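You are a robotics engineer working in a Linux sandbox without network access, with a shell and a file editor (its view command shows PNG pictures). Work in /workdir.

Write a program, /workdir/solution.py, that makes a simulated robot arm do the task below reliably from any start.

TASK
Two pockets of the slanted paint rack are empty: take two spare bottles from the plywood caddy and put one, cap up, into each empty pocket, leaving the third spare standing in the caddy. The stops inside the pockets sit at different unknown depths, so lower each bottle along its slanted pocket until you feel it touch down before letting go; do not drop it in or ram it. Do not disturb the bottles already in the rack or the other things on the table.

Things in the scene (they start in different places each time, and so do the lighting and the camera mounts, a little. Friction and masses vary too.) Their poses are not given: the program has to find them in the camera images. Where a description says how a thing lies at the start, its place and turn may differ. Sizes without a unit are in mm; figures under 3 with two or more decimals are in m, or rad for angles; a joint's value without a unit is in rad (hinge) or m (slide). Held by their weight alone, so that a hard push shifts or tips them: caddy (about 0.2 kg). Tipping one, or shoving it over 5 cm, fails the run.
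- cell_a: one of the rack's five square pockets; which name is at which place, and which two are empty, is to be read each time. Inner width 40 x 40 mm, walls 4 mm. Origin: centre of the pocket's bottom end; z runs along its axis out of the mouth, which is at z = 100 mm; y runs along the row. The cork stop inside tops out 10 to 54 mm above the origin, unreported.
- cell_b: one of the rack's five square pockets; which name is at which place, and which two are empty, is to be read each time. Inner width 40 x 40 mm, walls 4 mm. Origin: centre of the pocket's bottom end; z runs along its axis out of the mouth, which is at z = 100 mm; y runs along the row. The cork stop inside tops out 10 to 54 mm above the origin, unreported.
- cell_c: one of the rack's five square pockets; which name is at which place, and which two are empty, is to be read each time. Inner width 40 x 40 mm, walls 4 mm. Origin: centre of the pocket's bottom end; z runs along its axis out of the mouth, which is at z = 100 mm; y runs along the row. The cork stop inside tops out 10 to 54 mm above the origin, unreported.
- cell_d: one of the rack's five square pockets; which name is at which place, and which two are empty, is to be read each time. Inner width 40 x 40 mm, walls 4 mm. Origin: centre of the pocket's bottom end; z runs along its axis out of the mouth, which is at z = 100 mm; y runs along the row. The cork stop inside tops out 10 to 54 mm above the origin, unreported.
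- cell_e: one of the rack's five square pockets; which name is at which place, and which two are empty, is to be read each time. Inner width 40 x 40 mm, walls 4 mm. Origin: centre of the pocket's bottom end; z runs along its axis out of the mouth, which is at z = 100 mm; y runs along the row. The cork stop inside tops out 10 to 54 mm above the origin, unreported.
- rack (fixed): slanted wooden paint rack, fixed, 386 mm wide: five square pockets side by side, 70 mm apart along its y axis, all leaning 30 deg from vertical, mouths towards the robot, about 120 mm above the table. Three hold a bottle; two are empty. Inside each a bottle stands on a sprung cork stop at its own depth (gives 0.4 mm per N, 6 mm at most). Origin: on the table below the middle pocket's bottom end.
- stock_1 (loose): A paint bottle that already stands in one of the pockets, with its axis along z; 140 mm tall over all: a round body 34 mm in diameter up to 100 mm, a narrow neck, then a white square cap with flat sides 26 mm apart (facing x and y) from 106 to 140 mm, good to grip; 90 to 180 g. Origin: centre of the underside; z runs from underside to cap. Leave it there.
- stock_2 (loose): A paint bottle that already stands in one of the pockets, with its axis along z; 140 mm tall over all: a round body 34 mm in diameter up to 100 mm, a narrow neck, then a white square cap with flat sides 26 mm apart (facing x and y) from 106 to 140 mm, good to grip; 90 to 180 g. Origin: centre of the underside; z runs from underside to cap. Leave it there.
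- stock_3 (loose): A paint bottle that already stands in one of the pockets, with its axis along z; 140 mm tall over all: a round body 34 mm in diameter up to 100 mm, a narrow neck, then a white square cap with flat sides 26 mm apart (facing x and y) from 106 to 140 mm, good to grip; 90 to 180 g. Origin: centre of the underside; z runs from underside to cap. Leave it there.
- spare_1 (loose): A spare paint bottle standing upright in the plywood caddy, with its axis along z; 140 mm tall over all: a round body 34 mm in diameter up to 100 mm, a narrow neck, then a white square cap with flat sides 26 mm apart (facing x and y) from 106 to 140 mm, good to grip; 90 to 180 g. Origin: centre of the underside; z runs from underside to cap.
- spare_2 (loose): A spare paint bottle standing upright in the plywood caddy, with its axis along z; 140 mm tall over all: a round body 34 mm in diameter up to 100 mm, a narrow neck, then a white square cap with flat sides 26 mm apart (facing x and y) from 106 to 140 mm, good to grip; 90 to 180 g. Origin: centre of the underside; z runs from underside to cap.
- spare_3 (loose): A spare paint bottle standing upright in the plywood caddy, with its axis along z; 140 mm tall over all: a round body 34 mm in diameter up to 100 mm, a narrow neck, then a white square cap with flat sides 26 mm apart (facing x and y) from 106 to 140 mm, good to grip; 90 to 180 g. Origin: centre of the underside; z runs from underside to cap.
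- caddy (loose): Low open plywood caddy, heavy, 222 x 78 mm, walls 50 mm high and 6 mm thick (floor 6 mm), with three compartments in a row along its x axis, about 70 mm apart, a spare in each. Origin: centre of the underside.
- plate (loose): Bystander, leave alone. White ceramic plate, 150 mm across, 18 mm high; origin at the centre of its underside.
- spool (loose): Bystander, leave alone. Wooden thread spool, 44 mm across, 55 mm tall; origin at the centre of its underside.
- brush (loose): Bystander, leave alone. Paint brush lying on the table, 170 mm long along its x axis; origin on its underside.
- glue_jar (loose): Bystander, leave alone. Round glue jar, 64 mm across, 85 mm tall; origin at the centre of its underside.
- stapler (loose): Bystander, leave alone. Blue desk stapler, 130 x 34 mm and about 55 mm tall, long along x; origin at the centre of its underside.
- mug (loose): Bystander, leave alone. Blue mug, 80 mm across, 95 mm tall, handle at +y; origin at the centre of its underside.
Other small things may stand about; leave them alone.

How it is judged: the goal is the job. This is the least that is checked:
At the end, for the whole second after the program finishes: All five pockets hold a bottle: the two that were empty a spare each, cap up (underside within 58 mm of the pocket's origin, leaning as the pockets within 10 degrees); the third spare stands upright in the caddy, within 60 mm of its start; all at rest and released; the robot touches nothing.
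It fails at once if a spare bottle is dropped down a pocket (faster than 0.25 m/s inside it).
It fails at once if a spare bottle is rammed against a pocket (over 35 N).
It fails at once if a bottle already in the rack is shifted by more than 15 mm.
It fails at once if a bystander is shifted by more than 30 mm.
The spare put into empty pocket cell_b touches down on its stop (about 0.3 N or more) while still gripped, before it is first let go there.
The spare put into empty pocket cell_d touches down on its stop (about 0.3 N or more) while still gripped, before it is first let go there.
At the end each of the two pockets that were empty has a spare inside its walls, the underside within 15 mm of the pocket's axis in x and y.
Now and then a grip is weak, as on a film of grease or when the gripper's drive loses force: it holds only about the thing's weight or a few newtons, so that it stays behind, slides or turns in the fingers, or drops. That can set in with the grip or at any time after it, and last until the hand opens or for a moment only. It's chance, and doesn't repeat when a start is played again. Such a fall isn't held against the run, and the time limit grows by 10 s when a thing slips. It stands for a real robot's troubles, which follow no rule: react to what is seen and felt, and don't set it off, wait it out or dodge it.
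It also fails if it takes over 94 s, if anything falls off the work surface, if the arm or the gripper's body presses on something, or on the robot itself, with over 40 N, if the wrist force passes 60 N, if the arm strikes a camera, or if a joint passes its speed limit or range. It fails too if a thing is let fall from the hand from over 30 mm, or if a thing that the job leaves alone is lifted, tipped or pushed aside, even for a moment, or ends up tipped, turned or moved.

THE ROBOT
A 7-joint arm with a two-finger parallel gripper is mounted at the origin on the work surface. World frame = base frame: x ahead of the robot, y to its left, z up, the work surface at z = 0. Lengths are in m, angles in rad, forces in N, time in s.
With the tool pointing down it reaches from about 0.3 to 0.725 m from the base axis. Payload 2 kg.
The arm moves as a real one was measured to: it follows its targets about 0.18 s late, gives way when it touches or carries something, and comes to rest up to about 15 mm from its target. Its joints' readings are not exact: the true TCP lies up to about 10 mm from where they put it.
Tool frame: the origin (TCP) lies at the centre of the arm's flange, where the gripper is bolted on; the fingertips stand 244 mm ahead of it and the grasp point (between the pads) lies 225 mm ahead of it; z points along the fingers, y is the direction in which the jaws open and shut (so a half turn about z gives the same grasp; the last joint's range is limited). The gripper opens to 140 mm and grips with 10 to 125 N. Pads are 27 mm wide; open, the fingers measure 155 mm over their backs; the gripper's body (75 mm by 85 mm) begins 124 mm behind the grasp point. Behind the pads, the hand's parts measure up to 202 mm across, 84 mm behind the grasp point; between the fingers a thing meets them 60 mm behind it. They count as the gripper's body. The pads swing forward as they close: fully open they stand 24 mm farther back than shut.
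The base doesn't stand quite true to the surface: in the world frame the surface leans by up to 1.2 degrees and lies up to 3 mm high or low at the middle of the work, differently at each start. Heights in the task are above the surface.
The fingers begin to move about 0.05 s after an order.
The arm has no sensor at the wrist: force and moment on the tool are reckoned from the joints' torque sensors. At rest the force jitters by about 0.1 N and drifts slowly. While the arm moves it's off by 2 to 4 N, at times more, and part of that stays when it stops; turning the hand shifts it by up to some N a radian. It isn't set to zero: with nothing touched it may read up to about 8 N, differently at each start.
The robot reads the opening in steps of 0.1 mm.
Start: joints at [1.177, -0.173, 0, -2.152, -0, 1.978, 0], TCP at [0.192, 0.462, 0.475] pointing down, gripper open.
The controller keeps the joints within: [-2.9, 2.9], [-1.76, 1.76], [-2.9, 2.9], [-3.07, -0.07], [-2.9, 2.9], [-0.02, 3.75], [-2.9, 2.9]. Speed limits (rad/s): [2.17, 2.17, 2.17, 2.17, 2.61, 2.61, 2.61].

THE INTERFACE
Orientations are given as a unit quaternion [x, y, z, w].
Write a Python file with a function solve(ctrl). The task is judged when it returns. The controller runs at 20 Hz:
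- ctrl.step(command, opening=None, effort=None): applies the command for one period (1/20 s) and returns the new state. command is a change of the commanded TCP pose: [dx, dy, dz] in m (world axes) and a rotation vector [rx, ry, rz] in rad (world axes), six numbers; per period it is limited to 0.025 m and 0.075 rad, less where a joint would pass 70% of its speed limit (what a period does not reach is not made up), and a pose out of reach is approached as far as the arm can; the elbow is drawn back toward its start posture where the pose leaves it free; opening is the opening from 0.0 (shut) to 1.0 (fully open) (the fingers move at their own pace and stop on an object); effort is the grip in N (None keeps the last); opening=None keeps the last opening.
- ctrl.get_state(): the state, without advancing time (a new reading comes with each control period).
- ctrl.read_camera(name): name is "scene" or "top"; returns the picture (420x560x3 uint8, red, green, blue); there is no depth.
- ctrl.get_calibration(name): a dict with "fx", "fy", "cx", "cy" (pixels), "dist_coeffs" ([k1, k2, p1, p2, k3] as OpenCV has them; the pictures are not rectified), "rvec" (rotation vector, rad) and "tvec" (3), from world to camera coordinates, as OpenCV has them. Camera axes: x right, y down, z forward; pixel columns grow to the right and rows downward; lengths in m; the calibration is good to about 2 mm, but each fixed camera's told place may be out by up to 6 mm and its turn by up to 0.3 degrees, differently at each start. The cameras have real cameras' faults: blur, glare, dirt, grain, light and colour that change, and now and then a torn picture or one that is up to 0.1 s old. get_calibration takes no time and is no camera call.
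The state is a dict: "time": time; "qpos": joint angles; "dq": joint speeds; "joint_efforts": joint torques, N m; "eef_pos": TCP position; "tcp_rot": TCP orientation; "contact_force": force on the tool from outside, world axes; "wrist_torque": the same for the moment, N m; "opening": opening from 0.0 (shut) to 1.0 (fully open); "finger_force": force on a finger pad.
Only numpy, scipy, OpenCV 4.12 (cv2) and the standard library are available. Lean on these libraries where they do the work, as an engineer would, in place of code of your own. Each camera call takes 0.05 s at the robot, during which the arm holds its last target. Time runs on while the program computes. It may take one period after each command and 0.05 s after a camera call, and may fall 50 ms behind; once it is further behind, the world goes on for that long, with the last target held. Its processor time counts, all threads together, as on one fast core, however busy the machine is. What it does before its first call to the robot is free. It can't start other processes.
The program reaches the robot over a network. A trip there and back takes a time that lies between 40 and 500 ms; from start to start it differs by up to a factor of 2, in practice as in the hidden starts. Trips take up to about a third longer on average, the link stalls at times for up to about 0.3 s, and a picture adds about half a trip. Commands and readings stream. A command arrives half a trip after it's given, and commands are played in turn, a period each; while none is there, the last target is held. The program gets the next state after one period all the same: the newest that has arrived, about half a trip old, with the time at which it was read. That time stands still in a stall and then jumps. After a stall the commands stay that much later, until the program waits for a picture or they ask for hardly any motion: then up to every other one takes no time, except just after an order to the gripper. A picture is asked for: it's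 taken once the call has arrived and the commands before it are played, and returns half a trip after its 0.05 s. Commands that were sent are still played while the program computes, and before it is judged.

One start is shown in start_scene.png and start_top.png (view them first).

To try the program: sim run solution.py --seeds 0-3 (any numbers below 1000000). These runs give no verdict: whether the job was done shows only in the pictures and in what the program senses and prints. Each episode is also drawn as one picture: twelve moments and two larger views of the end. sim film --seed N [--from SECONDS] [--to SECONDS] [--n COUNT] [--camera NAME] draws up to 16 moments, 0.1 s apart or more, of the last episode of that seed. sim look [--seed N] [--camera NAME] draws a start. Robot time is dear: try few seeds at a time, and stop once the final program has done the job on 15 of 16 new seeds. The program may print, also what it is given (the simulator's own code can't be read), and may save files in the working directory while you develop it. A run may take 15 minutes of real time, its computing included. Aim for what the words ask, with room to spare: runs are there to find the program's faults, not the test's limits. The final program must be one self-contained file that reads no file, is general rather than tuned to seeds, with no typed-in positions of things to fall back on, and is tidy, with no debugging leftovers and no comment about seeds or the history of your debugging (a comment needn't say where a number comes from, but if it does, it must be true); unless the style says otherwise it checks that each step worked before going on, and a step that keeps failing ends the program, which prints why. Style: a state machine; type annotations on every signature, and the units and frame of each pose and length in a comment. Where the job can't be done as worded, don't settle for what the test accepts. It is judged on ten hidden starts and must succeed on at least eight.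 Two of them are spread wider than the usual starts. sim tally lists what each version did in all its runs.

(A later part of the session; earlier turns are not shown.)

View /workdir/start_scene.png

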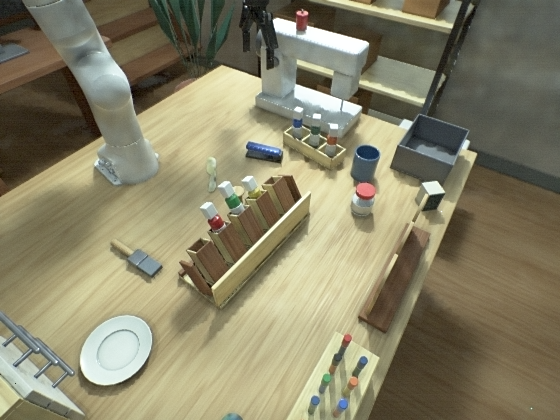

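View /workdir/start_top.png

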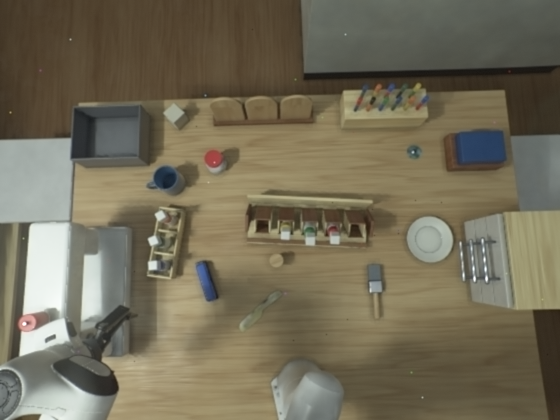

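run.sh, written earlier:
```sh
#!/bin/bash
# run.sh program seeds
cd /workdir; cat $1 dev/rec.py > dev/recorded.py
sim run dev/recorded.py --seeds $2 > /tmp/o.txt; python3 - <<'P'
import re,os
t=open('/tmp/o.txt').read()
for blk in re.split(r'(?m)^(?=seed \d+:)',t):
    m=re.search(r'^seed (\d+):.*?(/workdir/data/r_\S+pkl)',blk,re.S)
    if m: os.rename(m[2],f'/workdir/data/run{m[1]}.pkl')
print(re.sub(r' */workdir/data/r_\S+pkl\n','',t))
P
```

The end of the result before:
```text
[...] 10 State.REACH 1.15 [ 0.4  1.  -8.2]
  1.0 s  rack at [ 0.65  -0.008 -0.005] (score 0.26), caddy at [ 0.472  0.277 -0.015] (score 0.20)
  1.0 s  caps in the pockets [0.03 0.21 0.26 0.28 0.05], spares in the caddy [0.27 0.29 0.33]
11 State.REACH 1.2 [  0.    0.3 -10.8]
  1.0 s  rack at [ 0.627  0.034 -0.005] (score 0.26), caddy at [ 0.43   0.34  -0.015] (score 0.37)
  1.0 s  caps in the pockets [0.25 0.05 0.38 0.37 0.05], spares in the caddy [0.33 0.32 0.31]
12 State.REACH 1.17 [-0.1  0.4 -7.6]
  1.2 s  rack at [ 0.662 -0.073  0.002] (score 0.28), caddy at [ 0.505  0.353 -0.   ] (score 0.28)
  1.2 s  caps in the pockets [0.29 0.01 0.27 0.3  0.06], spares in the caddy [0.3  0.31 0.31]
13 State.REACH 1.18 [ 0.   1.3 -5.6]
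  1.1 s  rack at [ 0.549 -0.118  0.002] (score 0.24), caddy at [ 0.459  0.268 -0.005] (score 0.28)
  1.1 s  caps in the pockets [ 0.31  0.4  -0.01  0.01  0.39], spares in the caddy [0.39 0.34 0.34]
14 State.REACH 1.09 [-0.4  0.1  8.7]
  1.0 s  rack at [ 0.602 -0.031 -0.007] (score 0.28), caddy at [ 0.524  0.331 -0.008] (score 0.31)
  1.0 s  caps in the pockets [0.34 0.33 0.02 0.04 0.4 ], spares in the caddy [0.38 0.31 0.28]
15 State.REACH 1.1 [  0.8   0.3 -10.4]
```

```bash
cd /workdir; dev/run.sh solution.py 0-3
```

```text
seed 0: stopped at 93.42 s: the program stopped with an error, or used up its computing time (93.42 s, 4.61 s of it while the program computed)
  peaks (forces smoothed over 0.04 s; joint_speed as a share of its limit): {'wrist_N': 17.78, 'joint_speed': 0.5}
  printed:
    Traceback (most recent call last):
      File "/workdir/dev/recorded.py", line 955, in solve
        pickle.dump(dict(log=r.log,pics=r.pics,cal={n:ctrl.get_calibration(n) for n in('scene','top')}),open(fn,'wb'));print(fn)
        ~~~~~~~~~~~^^^^^^^^^^^^^^^^^^^^^^^^^^^^^^^^^^^^^^^^^^^^^^^^^^^^^^^^^^^^^^^^^^^^^^^^^^^^^^^^^^^^^^^^^^^^^^^^^^^
    OSError: [Errno 27] File too large
      2.1 s  rack at [ 0.535 -0.01   0.01 ] (score 0.23), caddy at [0.511 0.369 0.014] (score 0.26)
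      2.3 s  caps in the pockets [0.02 0.29 0.28 0.03 0.24], spares in the caddy [0.29 0.26 0.31]
      7.0 s  fingers seen [-3.9 -2.3  9. ] mm off (score 0.53)
     10.9 s  gripped 23.9 mm with 68 N
     18.3 s  underside seen at [ -1.3  12.8 161.2] mm in the pocket's frame, [-0.2 11.9 11.4] mm from expected (score 0.38)
     22.3 s  underside seen at [  2.8  -3.5 114.5] mm in the pocket's frame, [ 0.3 -1.6  1.2] mm from expected (score 0.38)
     31.5 s  stopped at [-0.9  2.3 24.6] mm, pressing 11.2 N [-2.6  2.9 11.2]
     37.3 s  released; cap in the pocket 0.23
     43.2 s  fingers seen [-2.9 -2.1  8.6] mm off (score 0.55)
     47.1 s  gripped 29.5 mm with 69 N
     53.8 s  underside seen at [-26.1   3.9 171.8] mm in the pocket's frame, [-13.3   4.9  26.7] mm from expected (score 0.24)
     58.1 s  underside seen at [  2.2  -1.2 122.6] mm in the pocket's frame, [ 2.5 -2.7  7.9] mm from expected (score 0.26)
     61.3 s  underside seen at [ -3.2  -0.4 112.3] mm in the pocket's frame, [-2.5  0.7  0.3] mm from expected (score 0.25)
     64.7 s  stopped at [  2.3  -1.3 106.3] mm, pressing 11.7 N [-3.   0.2 11.7]
     67.6 s  underside seen at [  0.5  -1.1 114.3] mm in the pocket's frame, [ 0.6 -0.2  0.6] mm from expected (score 0.25)
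     70.7 s  stopped at [2.700e+00 1.000e-01 1.067e+02] mm, pressing 11.8 N [-1.9 -1.1 11.8]
     73.3 s  underside seen at [  0.9  -1.2 114.2] mm in the pocket's frame, [0.  0.1 0.4] mm from expected (score 0.25)
     76.8 s  stopped at [  4.   -0.2 107.1] mm, pressing 11.8 N [-6.8  0.3 11.8]
     80.0 s  underside seen at [  3.4  -0.4 111. ] mm in the pocket's frame, [-1.4 -0.2 -0.5] mm from expected (score 0.26)
     83.5 s  stopped at [1.000e-01 8.000e-01 1.061e+02] mm, pressing 11.7 N [-3.4 -0.5 11.7]
     86.1 s  the held bottle is not seen (score 0.23)
     87.5 s  the held bottle is not seen (score 0.23)
     88.9 s  the held bottle is not seen (score 0.23)
     90.2 s  the held bottle is not seen (score 0.22)
     91.6 s  the held bottle is not seen (score 0.22)
     93.4 s  the held bottle is not seen (score 0.23)
     93.4 s  stopped: AIM keeps failing
seed 1: stopped at 94.01 s: out of time (94.01 s, 3.86 s of it while the program computed)
  peaks (forces smoothed over 0.04 s; joint_speed as a share of its limit): {'wrist_N': 12.89, 'joint_speed': 0.64}
  printed:
      2.1 s  rack at [ 0.615 -0.148 -0.012] (score 0.23), caddy at [ 0.411  0.358 -0.013] (score 0.25)
      2.2 s  caps in the pockets [ 0.28  0.26 -0.01  0.28  0.01], spares in the caddy [0.31 0.25 0.2 ]
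      6.4 s  fingers seen [-4.8 -1.8 -2.8] mm off (score 0.53)
      9.8 s  gripped 25.1 mm with 68 N
     17.2 s  underside seen at [  8.2  23.9 153.7] mm in the pocket's frame, [ 0.5 15.3 -0. ] mm from expected (score 0.41)
     21.1 s  underside seen at [  2.6  -0.6 111.6] mm in the pocket's frame, [ 1.9 -0.9 -2.2] mm from expected (score 0.40)
     28.8 s  stopped at [-1.9  1.1 31.3] mm, pressing 9.3 N [-2.9 -0.   9.3]
     34.1 s  released; cap in the pocket 0.32
     39.6 s  fingers seen [-3.9 -1.3 -2.8] mm off (score 0.50)
     41.5 s  the fingers met something on the way down
     45.5 s  caps in the pockets [0.28 0.27 0.31 0.27 0.01], spares in the caddy [0.1  0.26 0.2 ]
     49.5 s  fingers seen [-3.3 -1.3 -3.2] mm off (score 0.49)
     52.7 s  gripped 25.3 mm with 68 N
     59.5 s  underside seen at [-25.   12.7 150.2] mm in the pocket's frame, [-24.6  10.5   0.7] mm from expected (score 0.42)
     63.1 s  underside seen at [ -2.7  -1.9 115. ] mm in the pocket's frame, [-4.  -1.   1.8] mm from expected (score 0.36)
     66.2 s  underside seen at [  0.6  -0.2 116. ] mm in the pocket's frame, [ 0.1 -0.8  0.9] mm from expected (score 0.37)
     69.5 s  stopped at [-3.000e-01 -1.000e-01  1.064e+02] mm, pressing 11.8 N [-2.8  0.4 11.8]
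     72.1 s  underside seen at [  2.    0.6 113.6] mm in the pocket's frame, [-0.2  0.5  0.4] mm from expected (score 0.39)
     75.3 s  stopped at [  2.2  -0.4 106.3] mm, pressing 10.0 N [-3.5  1.4 10. ]
     78.1 s  underside seen at [  0.3   0.8 113.3] mm in the pocket's frame, [-0.7 -0.1 -0.2] mm from expected (score 0.38)
     81.1 s  stopped at [  4.6  -0.2 106.5] mm, pressing 11.8 N [-4.5  2.1 11.8]
     83.9 s  underside seen at [  0.7   1.3 113.4] mm in the pocket's frame, [ 0.2 -0.1  0.2] mm from expected (score 0.38)
     87.3 s  stopped at [ -1.1  -0.9 106.5] mm, pressing 11.5 N [-5.3  0.1 11.5]
     89.9 s  underside seen at [ -2.2  -0.7 114.4] mm in the pocket's frame, [ 0.8 -0.9 -0.1] mm from expected (score 0.37)
seed 2: ran (75.16 s, 2.77 s of it while the program computed)
  peaks (forces smoothed over 0.04 s; joint_speed as a share of its limit): {'wrist_N': 20.74, 'joint_speed': 0.43}
  printed:
      2.2 s  rack at [ 0.517 -0.119  0.005] (score 0.28), caddy at [0.485 0.168 0.004] (score 0.31)
      2.3 s  caps in the pockets [0.   0.27 0.36 0.08 0.33], spares in the caddy [0.34 0.32 0.29]
      7.5 s  fingers seen [-1.6 -0.4  4.5] mm off (score 0.60)
     11.5 s  gripped 23.7 mm with 68 N
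     18.7 s  underside seen at [  3.1  14.5 151.5] mm in the pocket's frame, [ 3.3 10.   3.2] mm from expected (score 0.44)
     23.0 s  underside seen at [ -0.7   2.7 114.1] mm in the pocket's frame, [ 0.3 -0.7  2.6] mm from expected (score 0.44)
     31.1 s  stopped at [ 3.1  0.7 27.8] mm, pressing 11.1 N [-2.5  0.6 11.1]
     36.7 s  released; cap in the pocket 0.28
     42.7 s  fingers seen [-1.7 -0.1  4.9] mm off (score 0.61)
     46.9 s  gripped 22.7 mm with 69 N
     53.8 s  underside seen at [ -8.7  15.3 142. ] mm in the pocket's frame, [-2.5 15.3 -5.6] mm from expected (score 0.44)
     57.5 s  underside seen at [ -1.   -2.9 115.2] mm in the pocket's frame, [ 0.5 -1.   1.5] mm from expected (score 0.43)
     64.2 s  stopped at [ 2.5 -0.8 46.4] mm, pressing 11.7 N [-4.1  0.2 11.7]
     69.5 s  released; cap in the pocket 0.25
     73.8 s  caps in the pockets [0.33 0.27 0.36 0.31 0.33], spares in the caddy [0.12 0.11 0.3 ]
     73.8 s  done: five pockets filled, one spare left in the caddy
seed 3: ran (72.94 s, 2.95 s of it while the program computed)
  peaks (forces smoothed over 0.04 s; joint_speed as a share of its limit): {'wrist_N': 9.89, 'joint_speed': 0.44}
  printed:
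      2.2 s  rack at [ 0.648 -0.097  0.003] (score 0.31), caddy at [ 0.43   0.316 -0.006] (score 0.26)
      2.3 s  caps in the pockets [0.32 0.33 0.01 0.37 0.05], spares in the caddy [0.35 0.31 0.3 ]
      6.5 s  fingers seen [-6.1 -5.3 -1.9] mm off (score 0.58)
     10.5 s  gripped 24.0 mm with 68 N
     17.5 s  underside seen at [  1.2  -0.8 159.7] mm in the pocket's frame, [-1.8 -2.2  8.5] mm from expected (score 0.49)
     21.5 s  underside seen at [ 1.000e-01 -5.000e-01  1.138e+02] mm in the pocket's frame, [ 0.1 -0.6  1. ] mm from expected (score 0.47)
     28.9 s  stopped at [ 0.5  1.1 38.7] mm, pressing 10.1 N [-3.   0.9 10.1]
     34.4 s  released; cap in the pocket 0.31
     39.4 s  fingers seen [-5.5 -5.3 -2.3] mm off (score 0.52)
     43.1 s  gripped 23.6 mm with 68 N
     49.7 s  underside seen at [ -4.3  -4.9 153.5] mm in the pocket's frame, [-8.8 -1.6  2.1] mm from expected (score 0.45)
     53.6 s  underside seen at [  2.    0.3 116.3] mm in the pocket's frame, [ 1.2 -1.3  1.6] mm from expected (score 0.42)
     60.8 s  stopped at [-0.7  0.4 46.1] mm, pressing 10.2 N [-1.4 -0.5 10.2]
     66.2 s  released; cap in the pocket 0.28
     71.5 s  caps in the pockets [0.3  0.32 0.35 0.37 0.36], spares in the caddy [0.15 0.07 0.3 ]
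     71.5 s  done: five pockets filled, one spare left in the caddy
seed 0 drawn, picture: /workdir/pics/film_22_0.png
seed 1 drawn, picture: /workdir/pics/film_22_1.png
seed 2 drawn, picture: /workdir/pics/film_22_2.png
seed 3 drawn, picture: /workdir/pics/film_22_3.png
4 run
```

```bash
cd /workdir; ls -la data | tail; sim film --seed 1 --from 39 --to 54 --n 16 --camera scene; sim film --seed 0 --from 43 --to 66 --n 12 --camera scene
```

View /workdir/pics/film_22_1.png

```text
-rw-r--r-- 1 agent agent  5646515 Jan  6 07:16 s14.pkl
-rw-r--r-- 1 agent agent  5646515 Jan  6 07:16 s15.pkl
-rw-r--r-- 1 agent agent  5646515 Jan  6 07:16 s2.pkl
-rw-r--r-- 1 agent agent  5646515 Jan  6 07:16 s3.pkl
-rw-r--r-- 1 agent agent  5646515 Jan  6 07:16 s4.pkl
-rw-r--r-- 1 agent agent  5646515 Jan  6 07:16 s5.pkl
-rw-r--r-- 1 agent agent  5646515 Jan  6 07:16 s6.pkl
-rw-r--r-- 1 agent agent  5646515 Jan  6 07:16 s7.pkl
-rw-r--r-- 1 agent agent  5646515 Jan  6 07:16 s8.pkl
-rw-r--r-- 1 agent agent  5646515 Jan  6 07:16 s9.pkl
picture: /workdir/pics/part_0_1.png
picture: /workdir/pics/part_1_0.png
```

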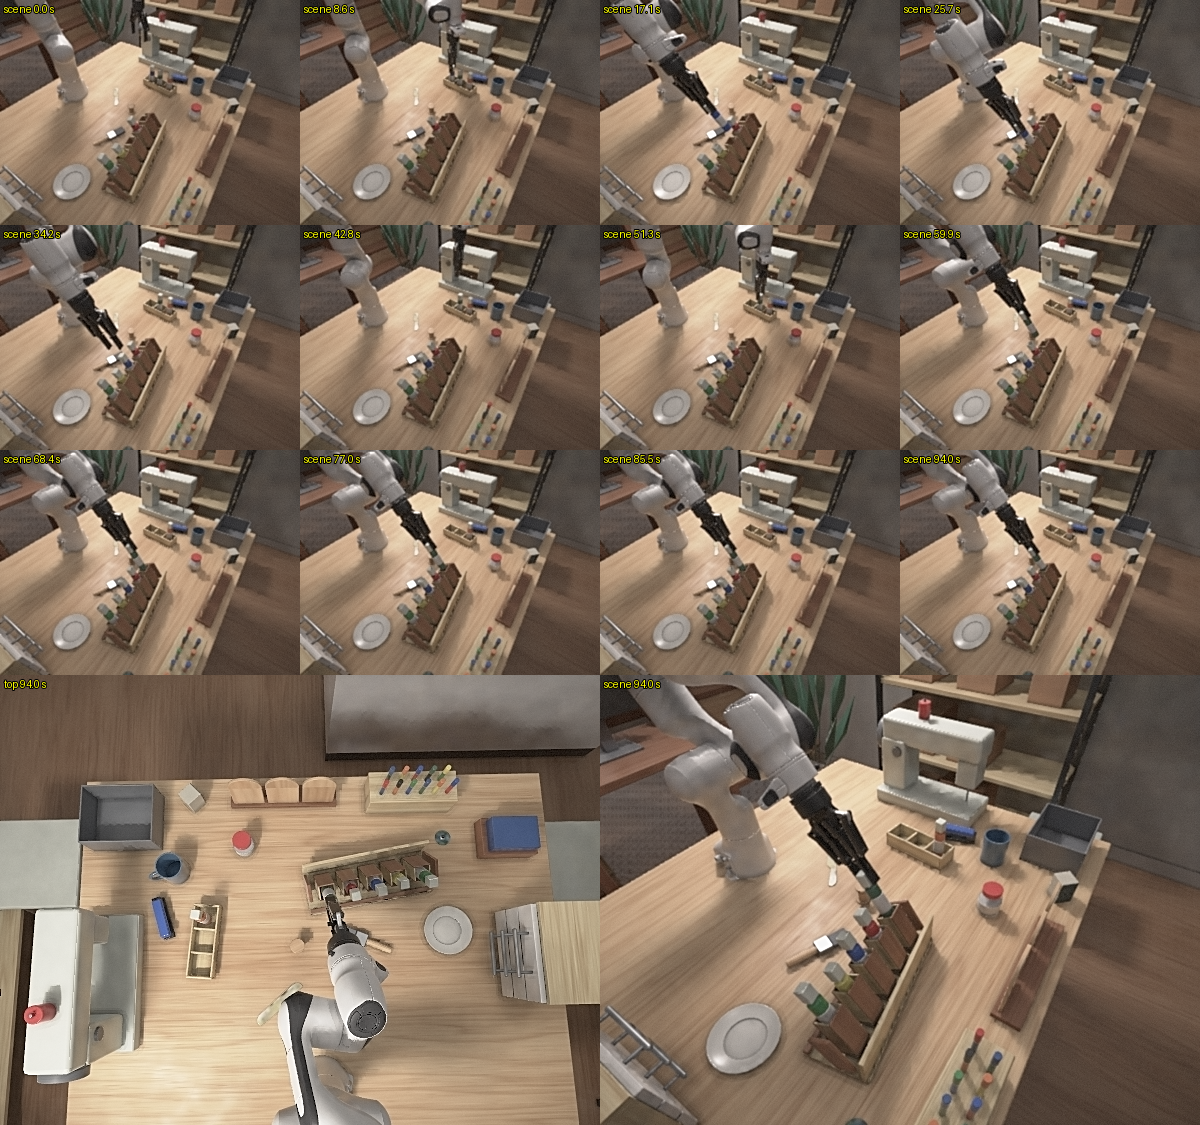

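```bash
cd /workdir; ls -la data | grep -v ' s[0-9]'; cat > dev/show.py <<'E'
import sys,pickle,cv2,numpy as np
sys.path.insert(0,'/workdir');sys.path.insert(0,'/workdir/dev')
import solution as S
from plot import plot
from scipy.spatial.transform import Rotation
s=sys.argv[1];t0,t1=map(float,sys.argv[2:4])
d=pickle.load(open(f'/workdir/data/run{s}.pkl','rb'));L=d['log'];t=np.array([l[3]['time'] for l in L]);g=lambda k:np.array([l[3][k] for l in L])
R=Rotation.from_quat(g('tcp_rot'));tip=g('eef_pos')+R.apply([0,0,.3])
Rc=R[0];pc=g('eef_pos')[0].copy();ct=[];er=[]
for i,l in enumerate(L):
    pc=pc+l[0][:3];Rc=Rotation.from_rotvec(l[0][3:])*Rc;ct.append(pc+Rc.apply([0,0,.3]));er.append((Rc*R[i].inv()).as_rotvec())
ct=np.array(ct);m=(t>t0)&(t<t1);k=np.flatnonzero(m)[-1];loc=R[k].inv()
plot('/tmp/a.png',t[m],[('cmd-meas tip (tool axes)',np.clip(loc.apply(ct-tip)[m]*1e3,-30,30)),('tip xy (tool axes)',np.clip(loc.apply(tip-tip[k])[m,:2]*1e3,-20,20)),('tip z',loc.apply(tip-tip[k])[m,2]*1e3),('rot rel end',np.clip((loc*R).as_rotvec()[m]*1e3,-60,60)),('F tool',loc.apply(g('contact_force'))[m]),('open, ff',np.c_[g('opening')*140,g('finger_force')][m])],H=220)
P=d['pics'];P=P[1::3] if not d.get('med') else P
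row=[]
for n,_,st,im in P:
    if t0<st['time']<t1:
        p=st['eef_pos']+Rotation.from_quat(st['tcp_rot']).apply([0,0,.28]);c=S.Camera(n,d['cal'][n]).project(p)
        x=cv2.resize(cv2.getRectSubPix(im,(90,90),tuple(c))[...,::-1],None,fx=5,fy=5,interpolation=cv2.INTER_CUBIC);cv2.putText(x,'%.1f'%st['time'],(5,20),0,.7,(0,255,0),2);row.append(x)
while len(row)%4: row.append(0*row[0])
if row: cv2.imwrite('/tmp/b.png',np.vstack([np.hstack(row[i:i+4]) for i in range(0,len(row),4)]))
E
python3 dev/show.py 2 40 47.5; cp /tmp/a.png /tmp/c.png; python3 dev/show.py 2 52 67
```

View /tmp/c.png

View /tmp/a.png

View /tmp/b.png

View /workdir/pics/part_1_0.png

```text
total 221540
drwxr-xr-x 2 agent agent     4096 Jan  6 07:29 .
drwxr-xr-x 6 agent agent     4096 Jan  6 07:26 ..
-rw-r--r-- 1 agent agent 67108864 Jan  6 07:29 r_1799220540.52039.pkl
-rw-r--r-- 1 agent agent 34690697 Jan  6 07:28 run2.pkl
-rw-r--r-- 1 agent agent 34669512 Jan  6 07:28 run3.pkl
```

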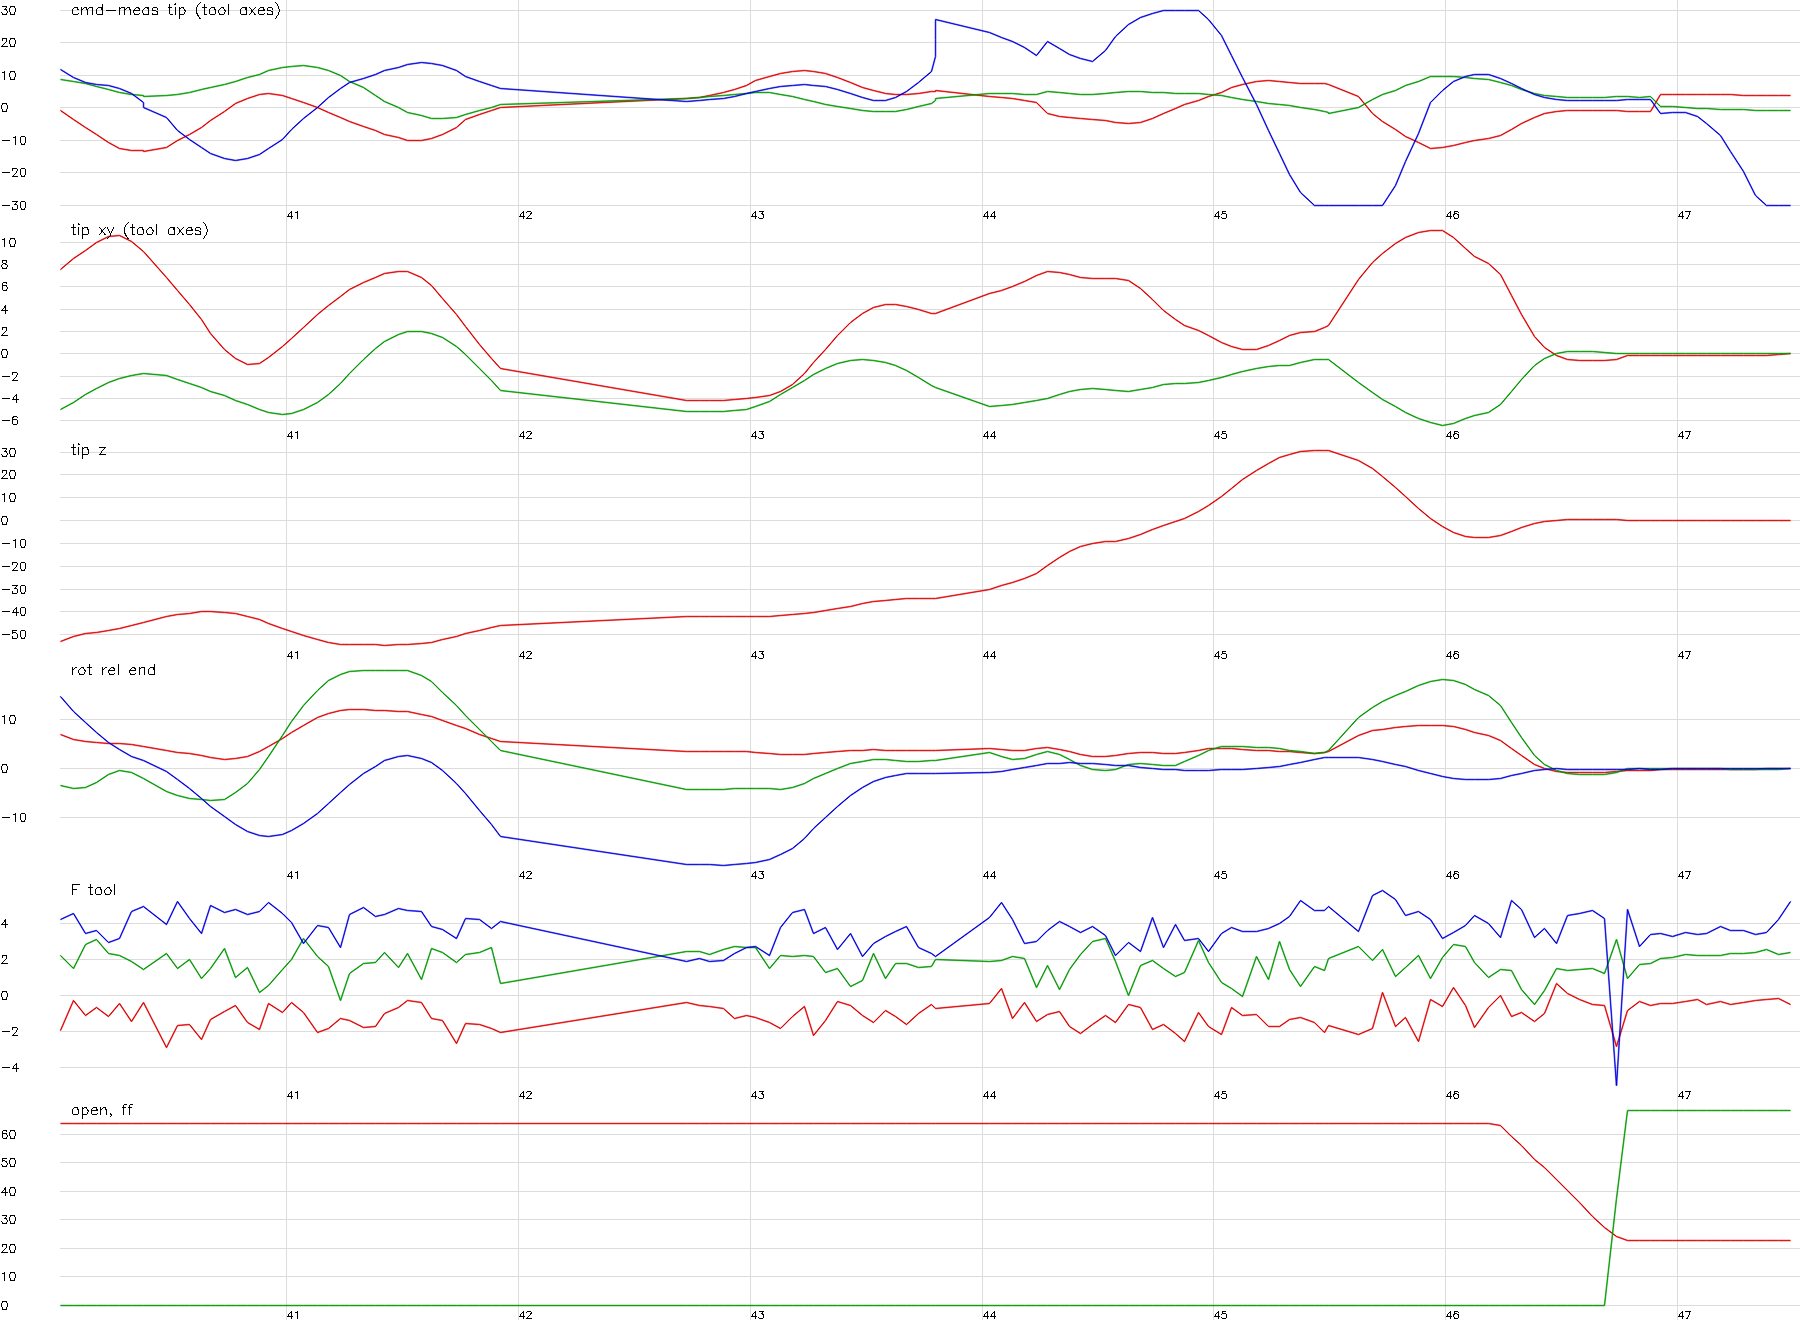

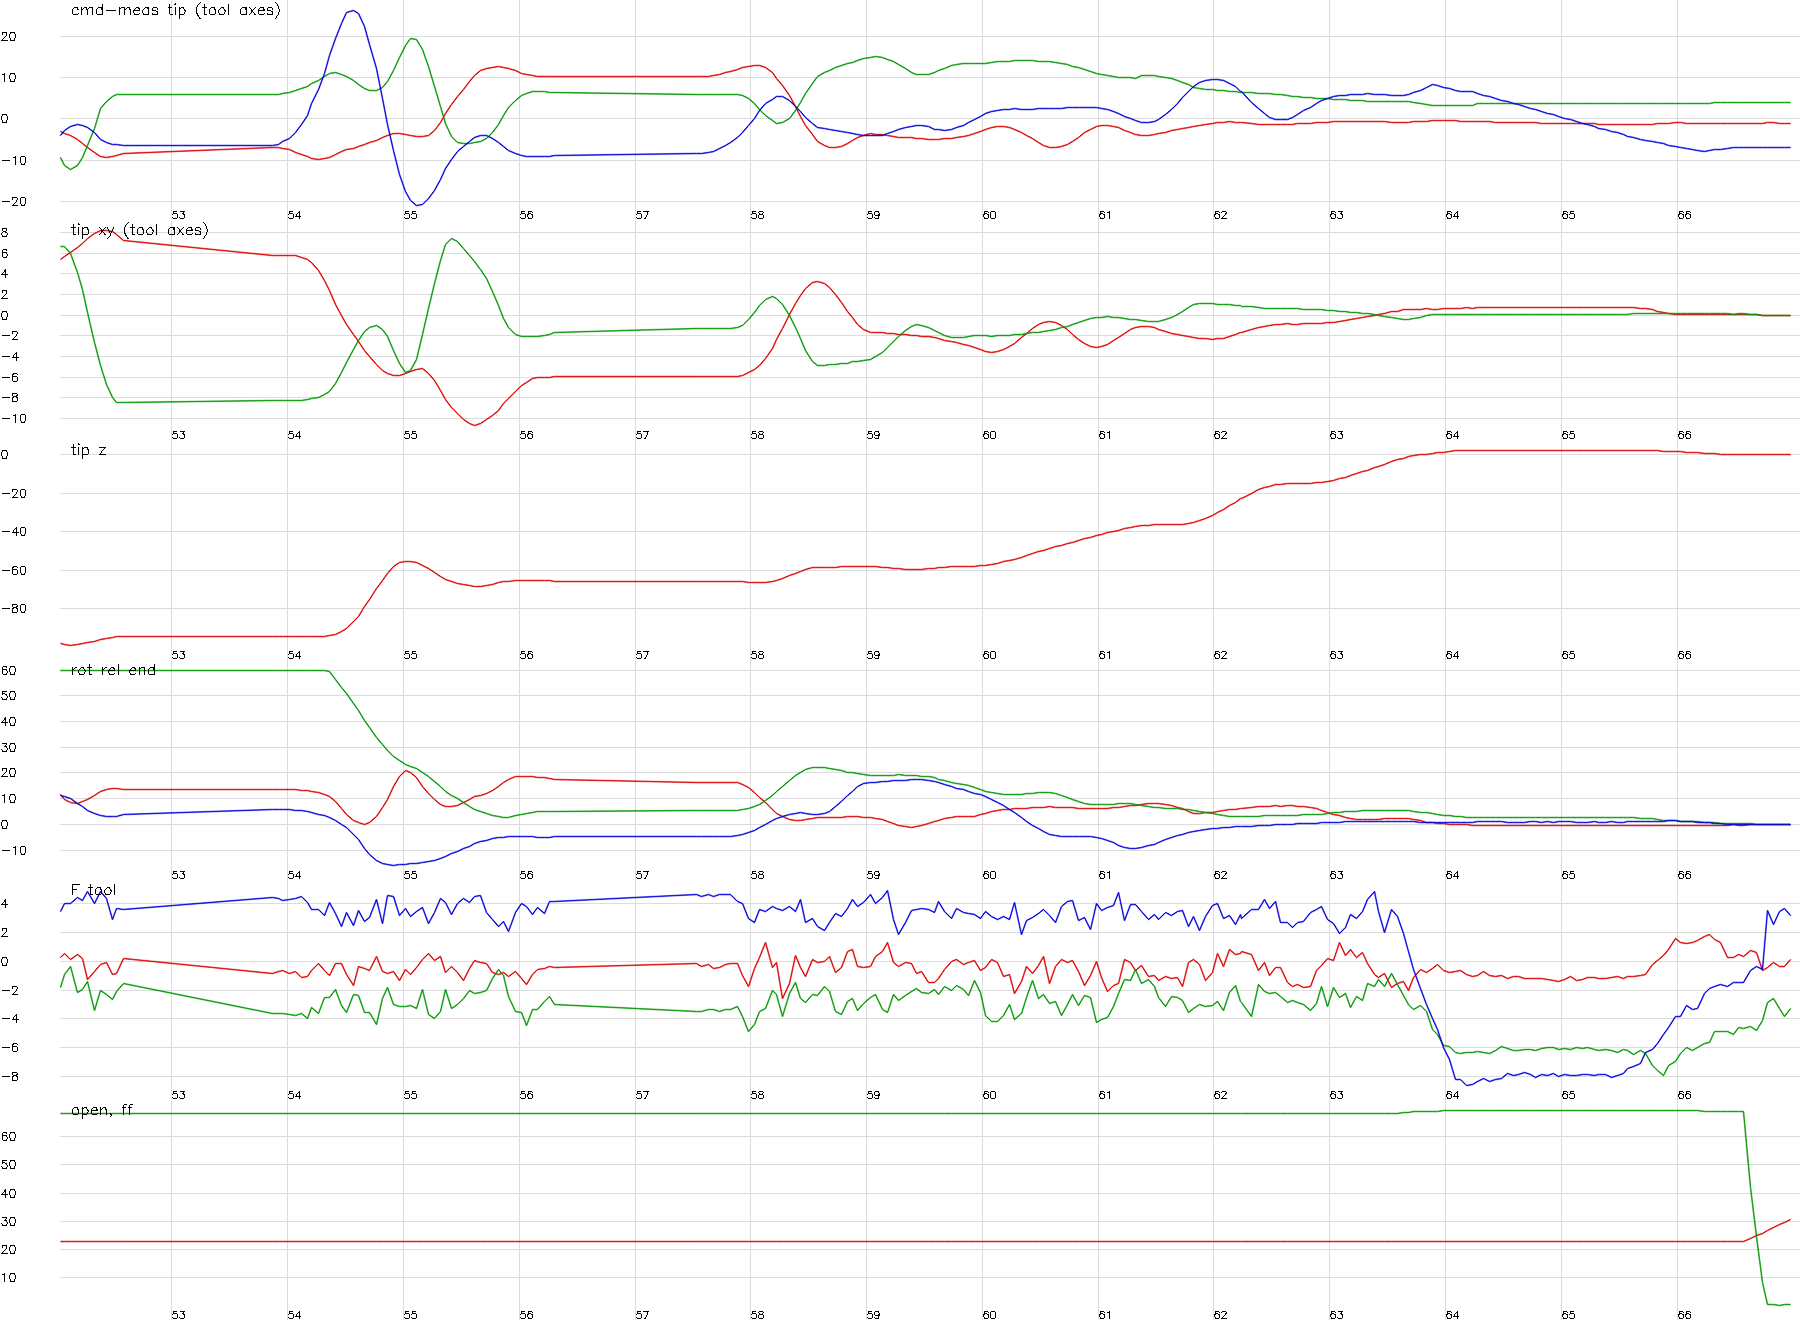

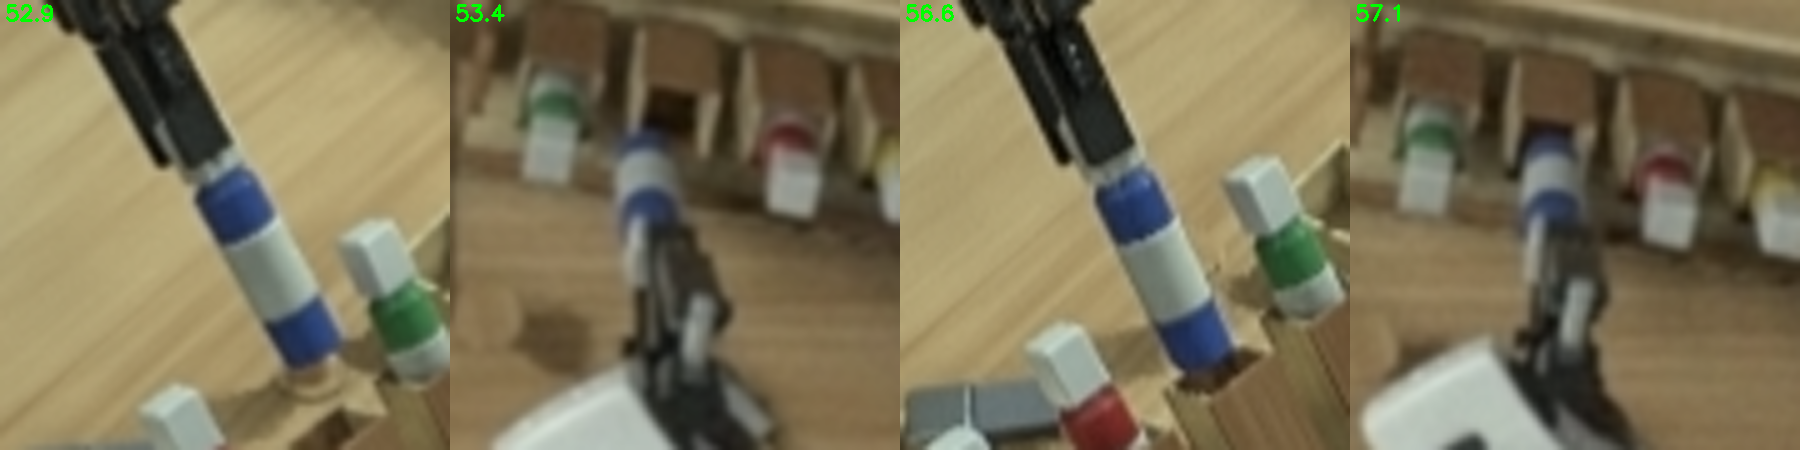

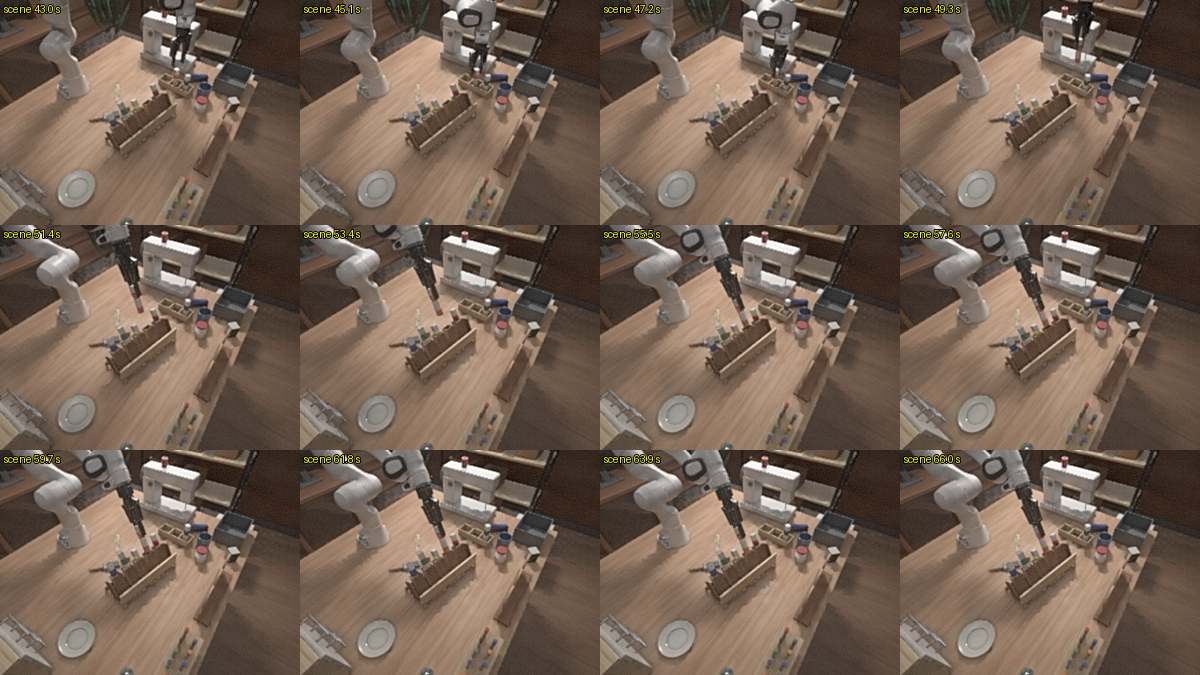

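```bash
cd /workdir; rm data/r_*; cp data/run2.pkl data/id2.pkl; cp data/run3.pkl data/id3.pkl; cat > dev/ident.py <<'E'
import pickle,cv2,numpy as np,sys
sys.path.insert(0,'/workdir/dev')
from plot import plot
from scipy.spatial.transform import Rotation as Ro
DH=[(0,.333,0),(0,0,-1),(0,.316,1),(.0825,0,1),(-.0825,.384,-1),(0,0,1),(.088,.107,1)]
def fk(q):
    T=np.eye(4);Z=[];O=[]
    for (a,d,al),th in zip(DH,q):
        c,s=np.cos(th),np.sin(th);ca,sa=1-abs(al),al
        T=T@np.array([[c,-s,0,a],[s*ca,c*ca,-sa,-sa*d],[s*sa,c*sa,ca,ca*d],[0,0,0,1]]);Z.append(T[:3,2]);O.append(T[:3,3])
    Z=np.array(Z);return T,np.vstack([np.cross(Z,T[:3,3]-np.array(O)).T,Z.T])
if __name__=='__main__':
  for s in(2,3):
    d=pickle.load(open(f'data/id{s}.pkl','rb'));L=d['log'];g=lambda k:np.array([l[3][k] for l in L]);t=g('time');q=g('qpos');dq=g('dq')
    Rc=Ro.from_quat(L[0][3]['tcp_rot']);pc=g('eef_pos')[0].copy();qd=[]
    for i,l in enumerate(L):
        pc=pc+l[0][:3];Rc=Ro.from_rotvec(l[0][3:])*Rc;x=q[min(i+5,len(L)-1)].copy()
        for _ in range(4):
            T,J=fk(x);x+=np.linalg.pinv(J)@np.r_[pc-T[:3,3],(Rc*Ro.from_matrix(T[:3,:3]).inv()).as_rotvec()]
        qd.append(x)
    qd=np.array(qd);pickle.dump((t,q,dq,qd),open(f'/tmp/q{s}.pkl','wb'))
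    ok=np.array([i>12 and i<len(t)-2 and np.all(abs(np.diff(t[i-12:i+2])-.05)<.03) for i in range(len(t))])
    ddq=np.gradient(dq,axis=0)/.05
    for j in range(7):
        best=[]
        for dl in np.arange(0,6.1,.5):
            x=np.interp(np.arange(len(t))-dl,np.arange(len(t)),qd[:,j]);m=ok&(abs(dq[:,j])>.015)
            A=np.c_[dq[:,j],ddq[:,j],np.sign(dq[:,j]),np.ones(len(t))][m];y=(x-q[:,j])[m];c=np.linalg.lstsq(A,y,rcond=None)[0]
            best.append((np.median(abs(A@c-y)).round(4),dl,c.round(4)))
        print(j+1,min(best,key=lambda b:b[0]),best[4])
    if s==2:
        m=(t>36)&(t<57);plot('/tmp/a.png',t[m],[(f'j{j+1}',np.c_[(qd-q)[m,j],.26*dq[m,j]].clip(-.08,.08)) for j in range(7)],H=200)
E
python3 dev/ident.py
```

View /tmp/a.png

```text
1 (np.float64(0.0097), np.float64(0.5), array([0.2424, 0.0279, 0.0092, 0.0028])) (np.float64(0.0102), np.float64(2.0), array([0.1766, 0.0147, 0.009 , 0.0031]))
2 (np.float64(0.0103), np.float64(5.0), array([ 0.1694,  0.0068,  0.0135, -0.0143])) (np.float64(0.0127), np.float64(2.0), array([ 0.2881,  0.0313,  0.0159, -0.0148]))
3 (np.float64(0.0109), np.float64(5.5), array([ 0.0564, -0.0074,  0.003 ,  0.0002])) (np.float64(0.0114), np.float64(2.0), array([ 2.26e-01,  1.46e-02,  2.80e-03, -1.00e-04]))
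4 (np.float64(0.0101), np.float64(5.5), array([ 0.1545,  0.0008,  0.0085, -0.007 ])) (np.float64(0.012), np.float64(2.0), array([ 0.3007,  0.0319,  0.0121, -0.0061]))
5 (np.float64(0.0053), np.float64(3.5), array([ 0.1557,  0.0077,  0.0151, -0.0026])) (np.float64(0.0059), np.float64(2.0), array([ 0.226 ,  0.0169,  0.0151, -0.0025]))
6 (np.float64(0.0104), np.float64(3.5), array([0.1751, 0.0111, 0.0159, 0.0049])) (np.float64(0.011), np.float64(2.0), array([0.2356, 0.0232, 0.0165, 0.0055]))
7 (np.float64(0.0096), np.float64(0.5), array([ 0.3193,  0.0459,  0.0198, -0.0101])) (np.float64(0.0097), np.float64(2.0), array([ 0.2522,  0.0285,  0.0198, -0.0105]))
1 (np.float64(0.0073), np.float64(0.5), array([0.2433, 0.0247, 0.0051, 0.002 ])) (np.float64(0.0075), np.float64(2.0), array([0.1716, 0.0123, 0.0051, 0.0021]))
2 (np.float64(0.0072), np.float64(4.5), array([ 0.1248,  0.0025,  0.0136, -0.0128])) (np.float64(0.0079), np.float64(2.0), array([ 0.227 ,  0.0231,  0.0158, -0.0131]))
3 (np.float64(0.0052), np.float64(3.0), array([ 0.0678,  0.0047,  0.004 , -0.0003])) (np.float64(0.0053), np.float64(2.0), array([ 1.137e-01,  1.030e-02,  4.200e-03, -1.000e-04]))
4 (np.float64(0.0066), np.float64(2.5), array([ 0.1967,  0.013 ,  0.0179, -0.0063])) (np.float64(0.0067), np.float64(2.0), array([ 0.2189,  0.0174,  0.0179, -0.0061]))
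5 (np.float64(0.0038), np.float64(1.0), array([0.2342, 0.0201, 0.0165, 0.0019])) (np.float64(0.0041), np.float64(2.0), array([0.1941, 0.0117, 0.0161, 0.0018]))
6 (np.float64(0.0051), np.float64(5.0), array([ 0.0311, -0.0042,  0.0154,  0.0056])) (np.float64(0.0059), np.float64(2.0), array([0.1799, 0.0124, 0.0141, 0.0059]))
7 (np.float64(0.0031), np.float64(1.5), array([ 0.2031,  0.0104,  0.0277, -0.0019])) (np.float64(0.0031), np.float64(2.0), array([ 0.1781,  0.0057,  0.028 , -0.0018]))
```

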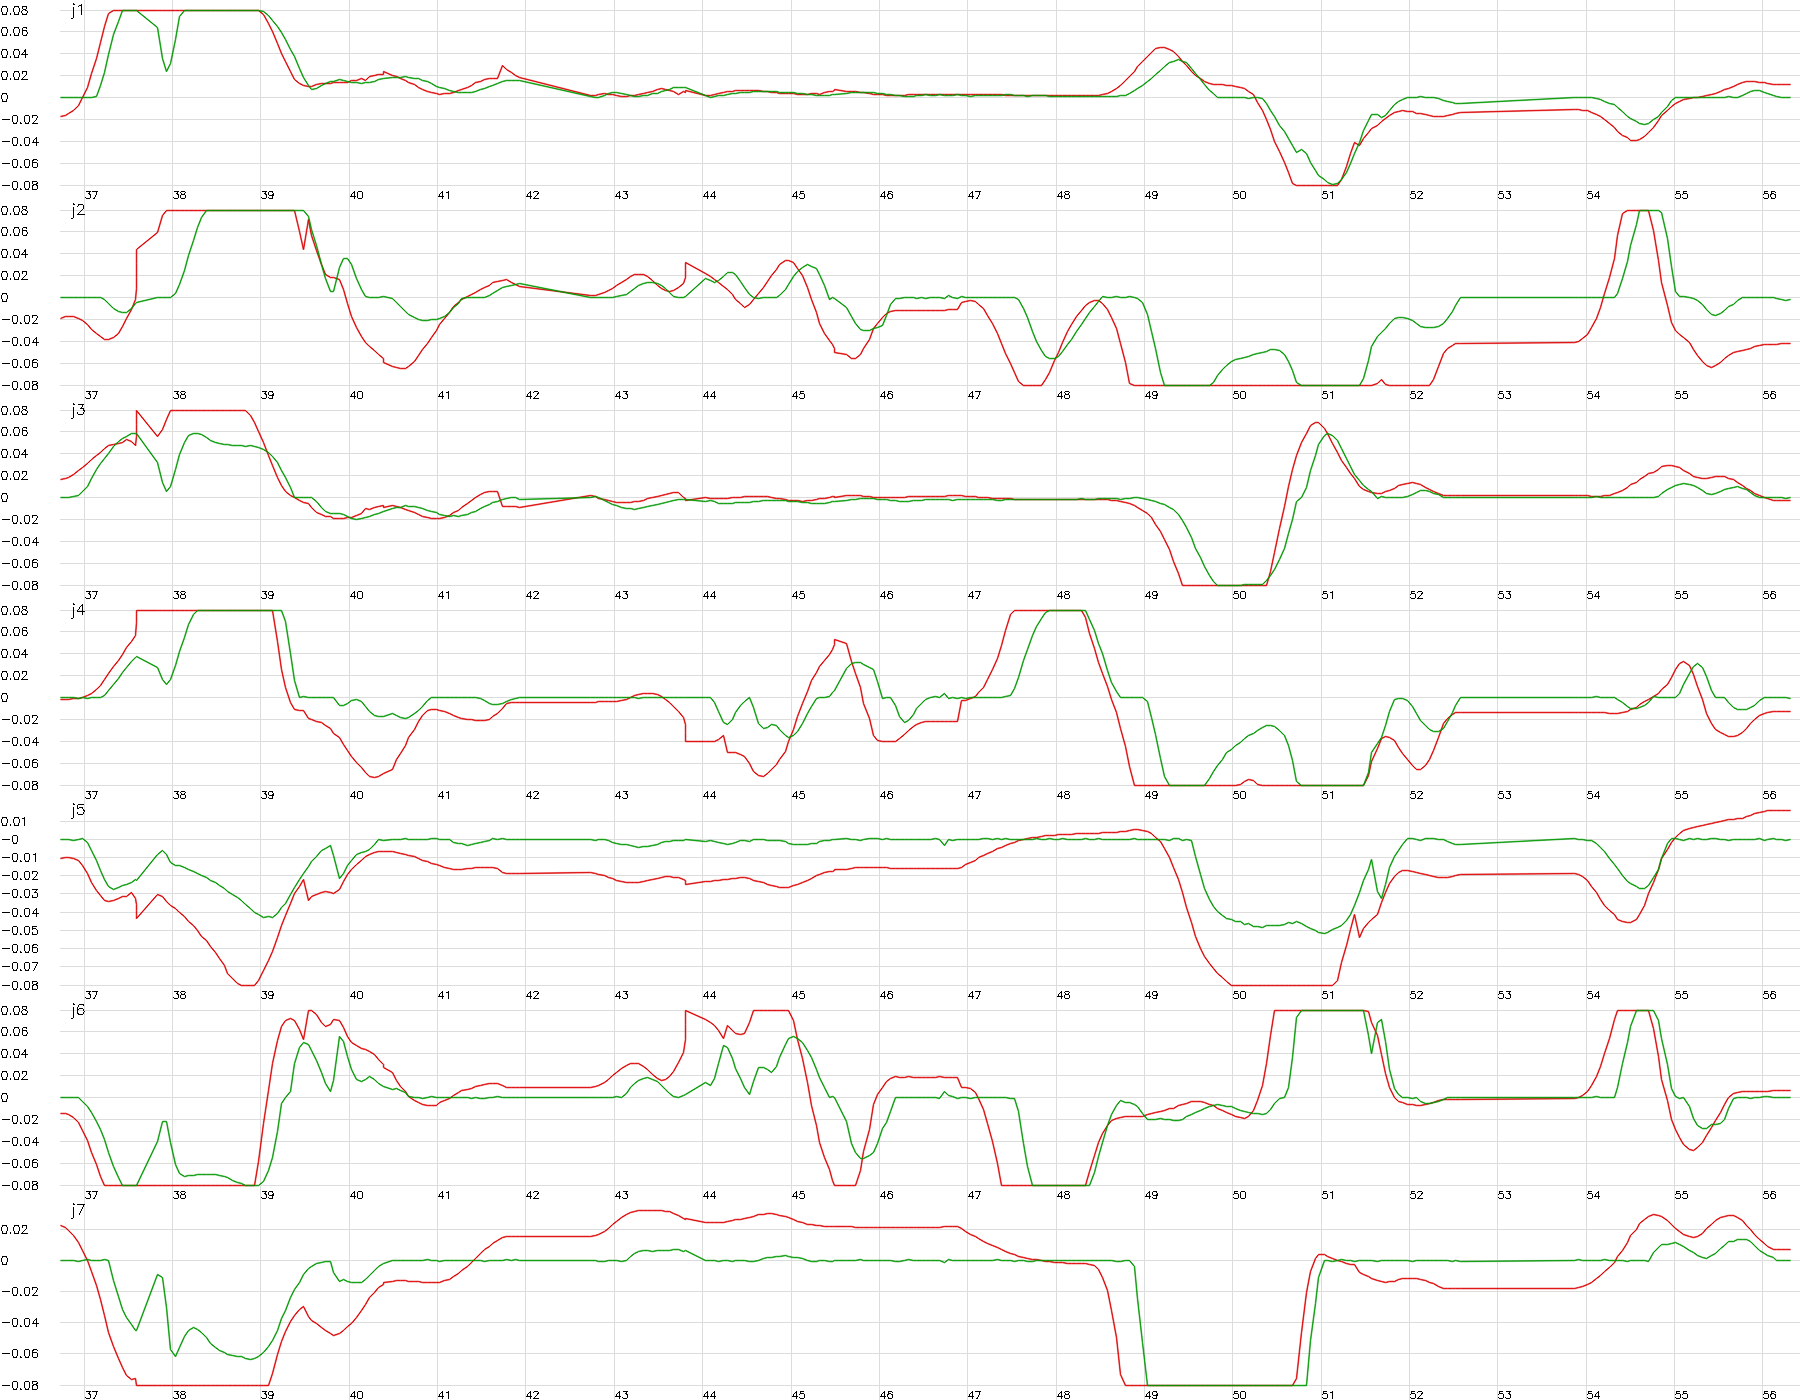

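```bash
cd /workdir; cat > dev/id2.py <<'E'
import pickle,numpy as np
for s in(2,3):
    t,q,dq,qd=pickle.load(open(f'/tmp/q{s}.pkl','rb'))
    n=len(t);e=np.zeros_like(q);e[5:]=qd[:-5]-q[5:];e-=.05*dq
    vd=np.gradient(qd,axis=0)/.05
    for j in range(7):
        slow=np.array([abs(vd[max(0,i-8):i+1,j]).max()<.12 for i in range(n)])
        o=[]
        for sg in(1,-1):
            m=slow&(sg*dq[:,j]>.006);o.append((int(m.sum()),(np.percentile(e[m,j],[20,50,80])*1e3).round(1) if m.any() else None))
        print(s,j+1,o)
E
python3 dev/id2.py
```

```text
2 1 [(235, array([-0.8,  0.7, 31.5])), (307, array([-14.3,   1.4,   5.3]))]
2 2 [(200, array([ 0.3, 11.1, 15.7])), (115, array([-36.7, -26.1, -16. ]))]
2 3 [(283, array([-8.4, -1.6, 13.1])), (260, array([-27.9,   2.9,   5.7]))]
2 4 [(100, array([-0.4,  8.4, 19.7])), (118, array([-32.1, -18.3, -12.8]))]
2 5 [(226, array([ 7.6, 17. , 23.4])), (222, array([-18.2, -16.8, -12.9]))]
2 6 [(188, array([18.7, 26.2, 31.9])), (159, array([-14.1,  -0.1,   7.6]))]
2 7 [(145, array([15.1, 20.4, 24.6])), (189, array([-35.2, -31.8, -24.1]))]
3 1 [(193, array([-1.3,  1.4, 18.8])), (277, array([-2. ,  1.3,  7.8]))]
3 2 [(234, array([-6.5,  7.5, 10.6])), (76, array([-39.3, -20.8, -10.4]))]
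3 3 [(315, array([-10.8,   1.5,   5.4])), (230, array([1.2, 1.8, 5.7]))]
3 4 [(159, array([ 6.7, 16.3, 18.4])), (74, array([-33.7, -24.2, -15.2]))]
3 5 [(290, array([ 9.1, 16.1, 24.8])), (91, array([-15.3, -13.9, -12.9]))]
3 6 [(244, array([15. , 18.4, 25.4])), (83, array([-15.3,  -5.1,   4.5]))]
3 7 [(56, array([21. , 25.6, 26.7])), (204, array([-33.9, -29.6, -24. ]))]
```

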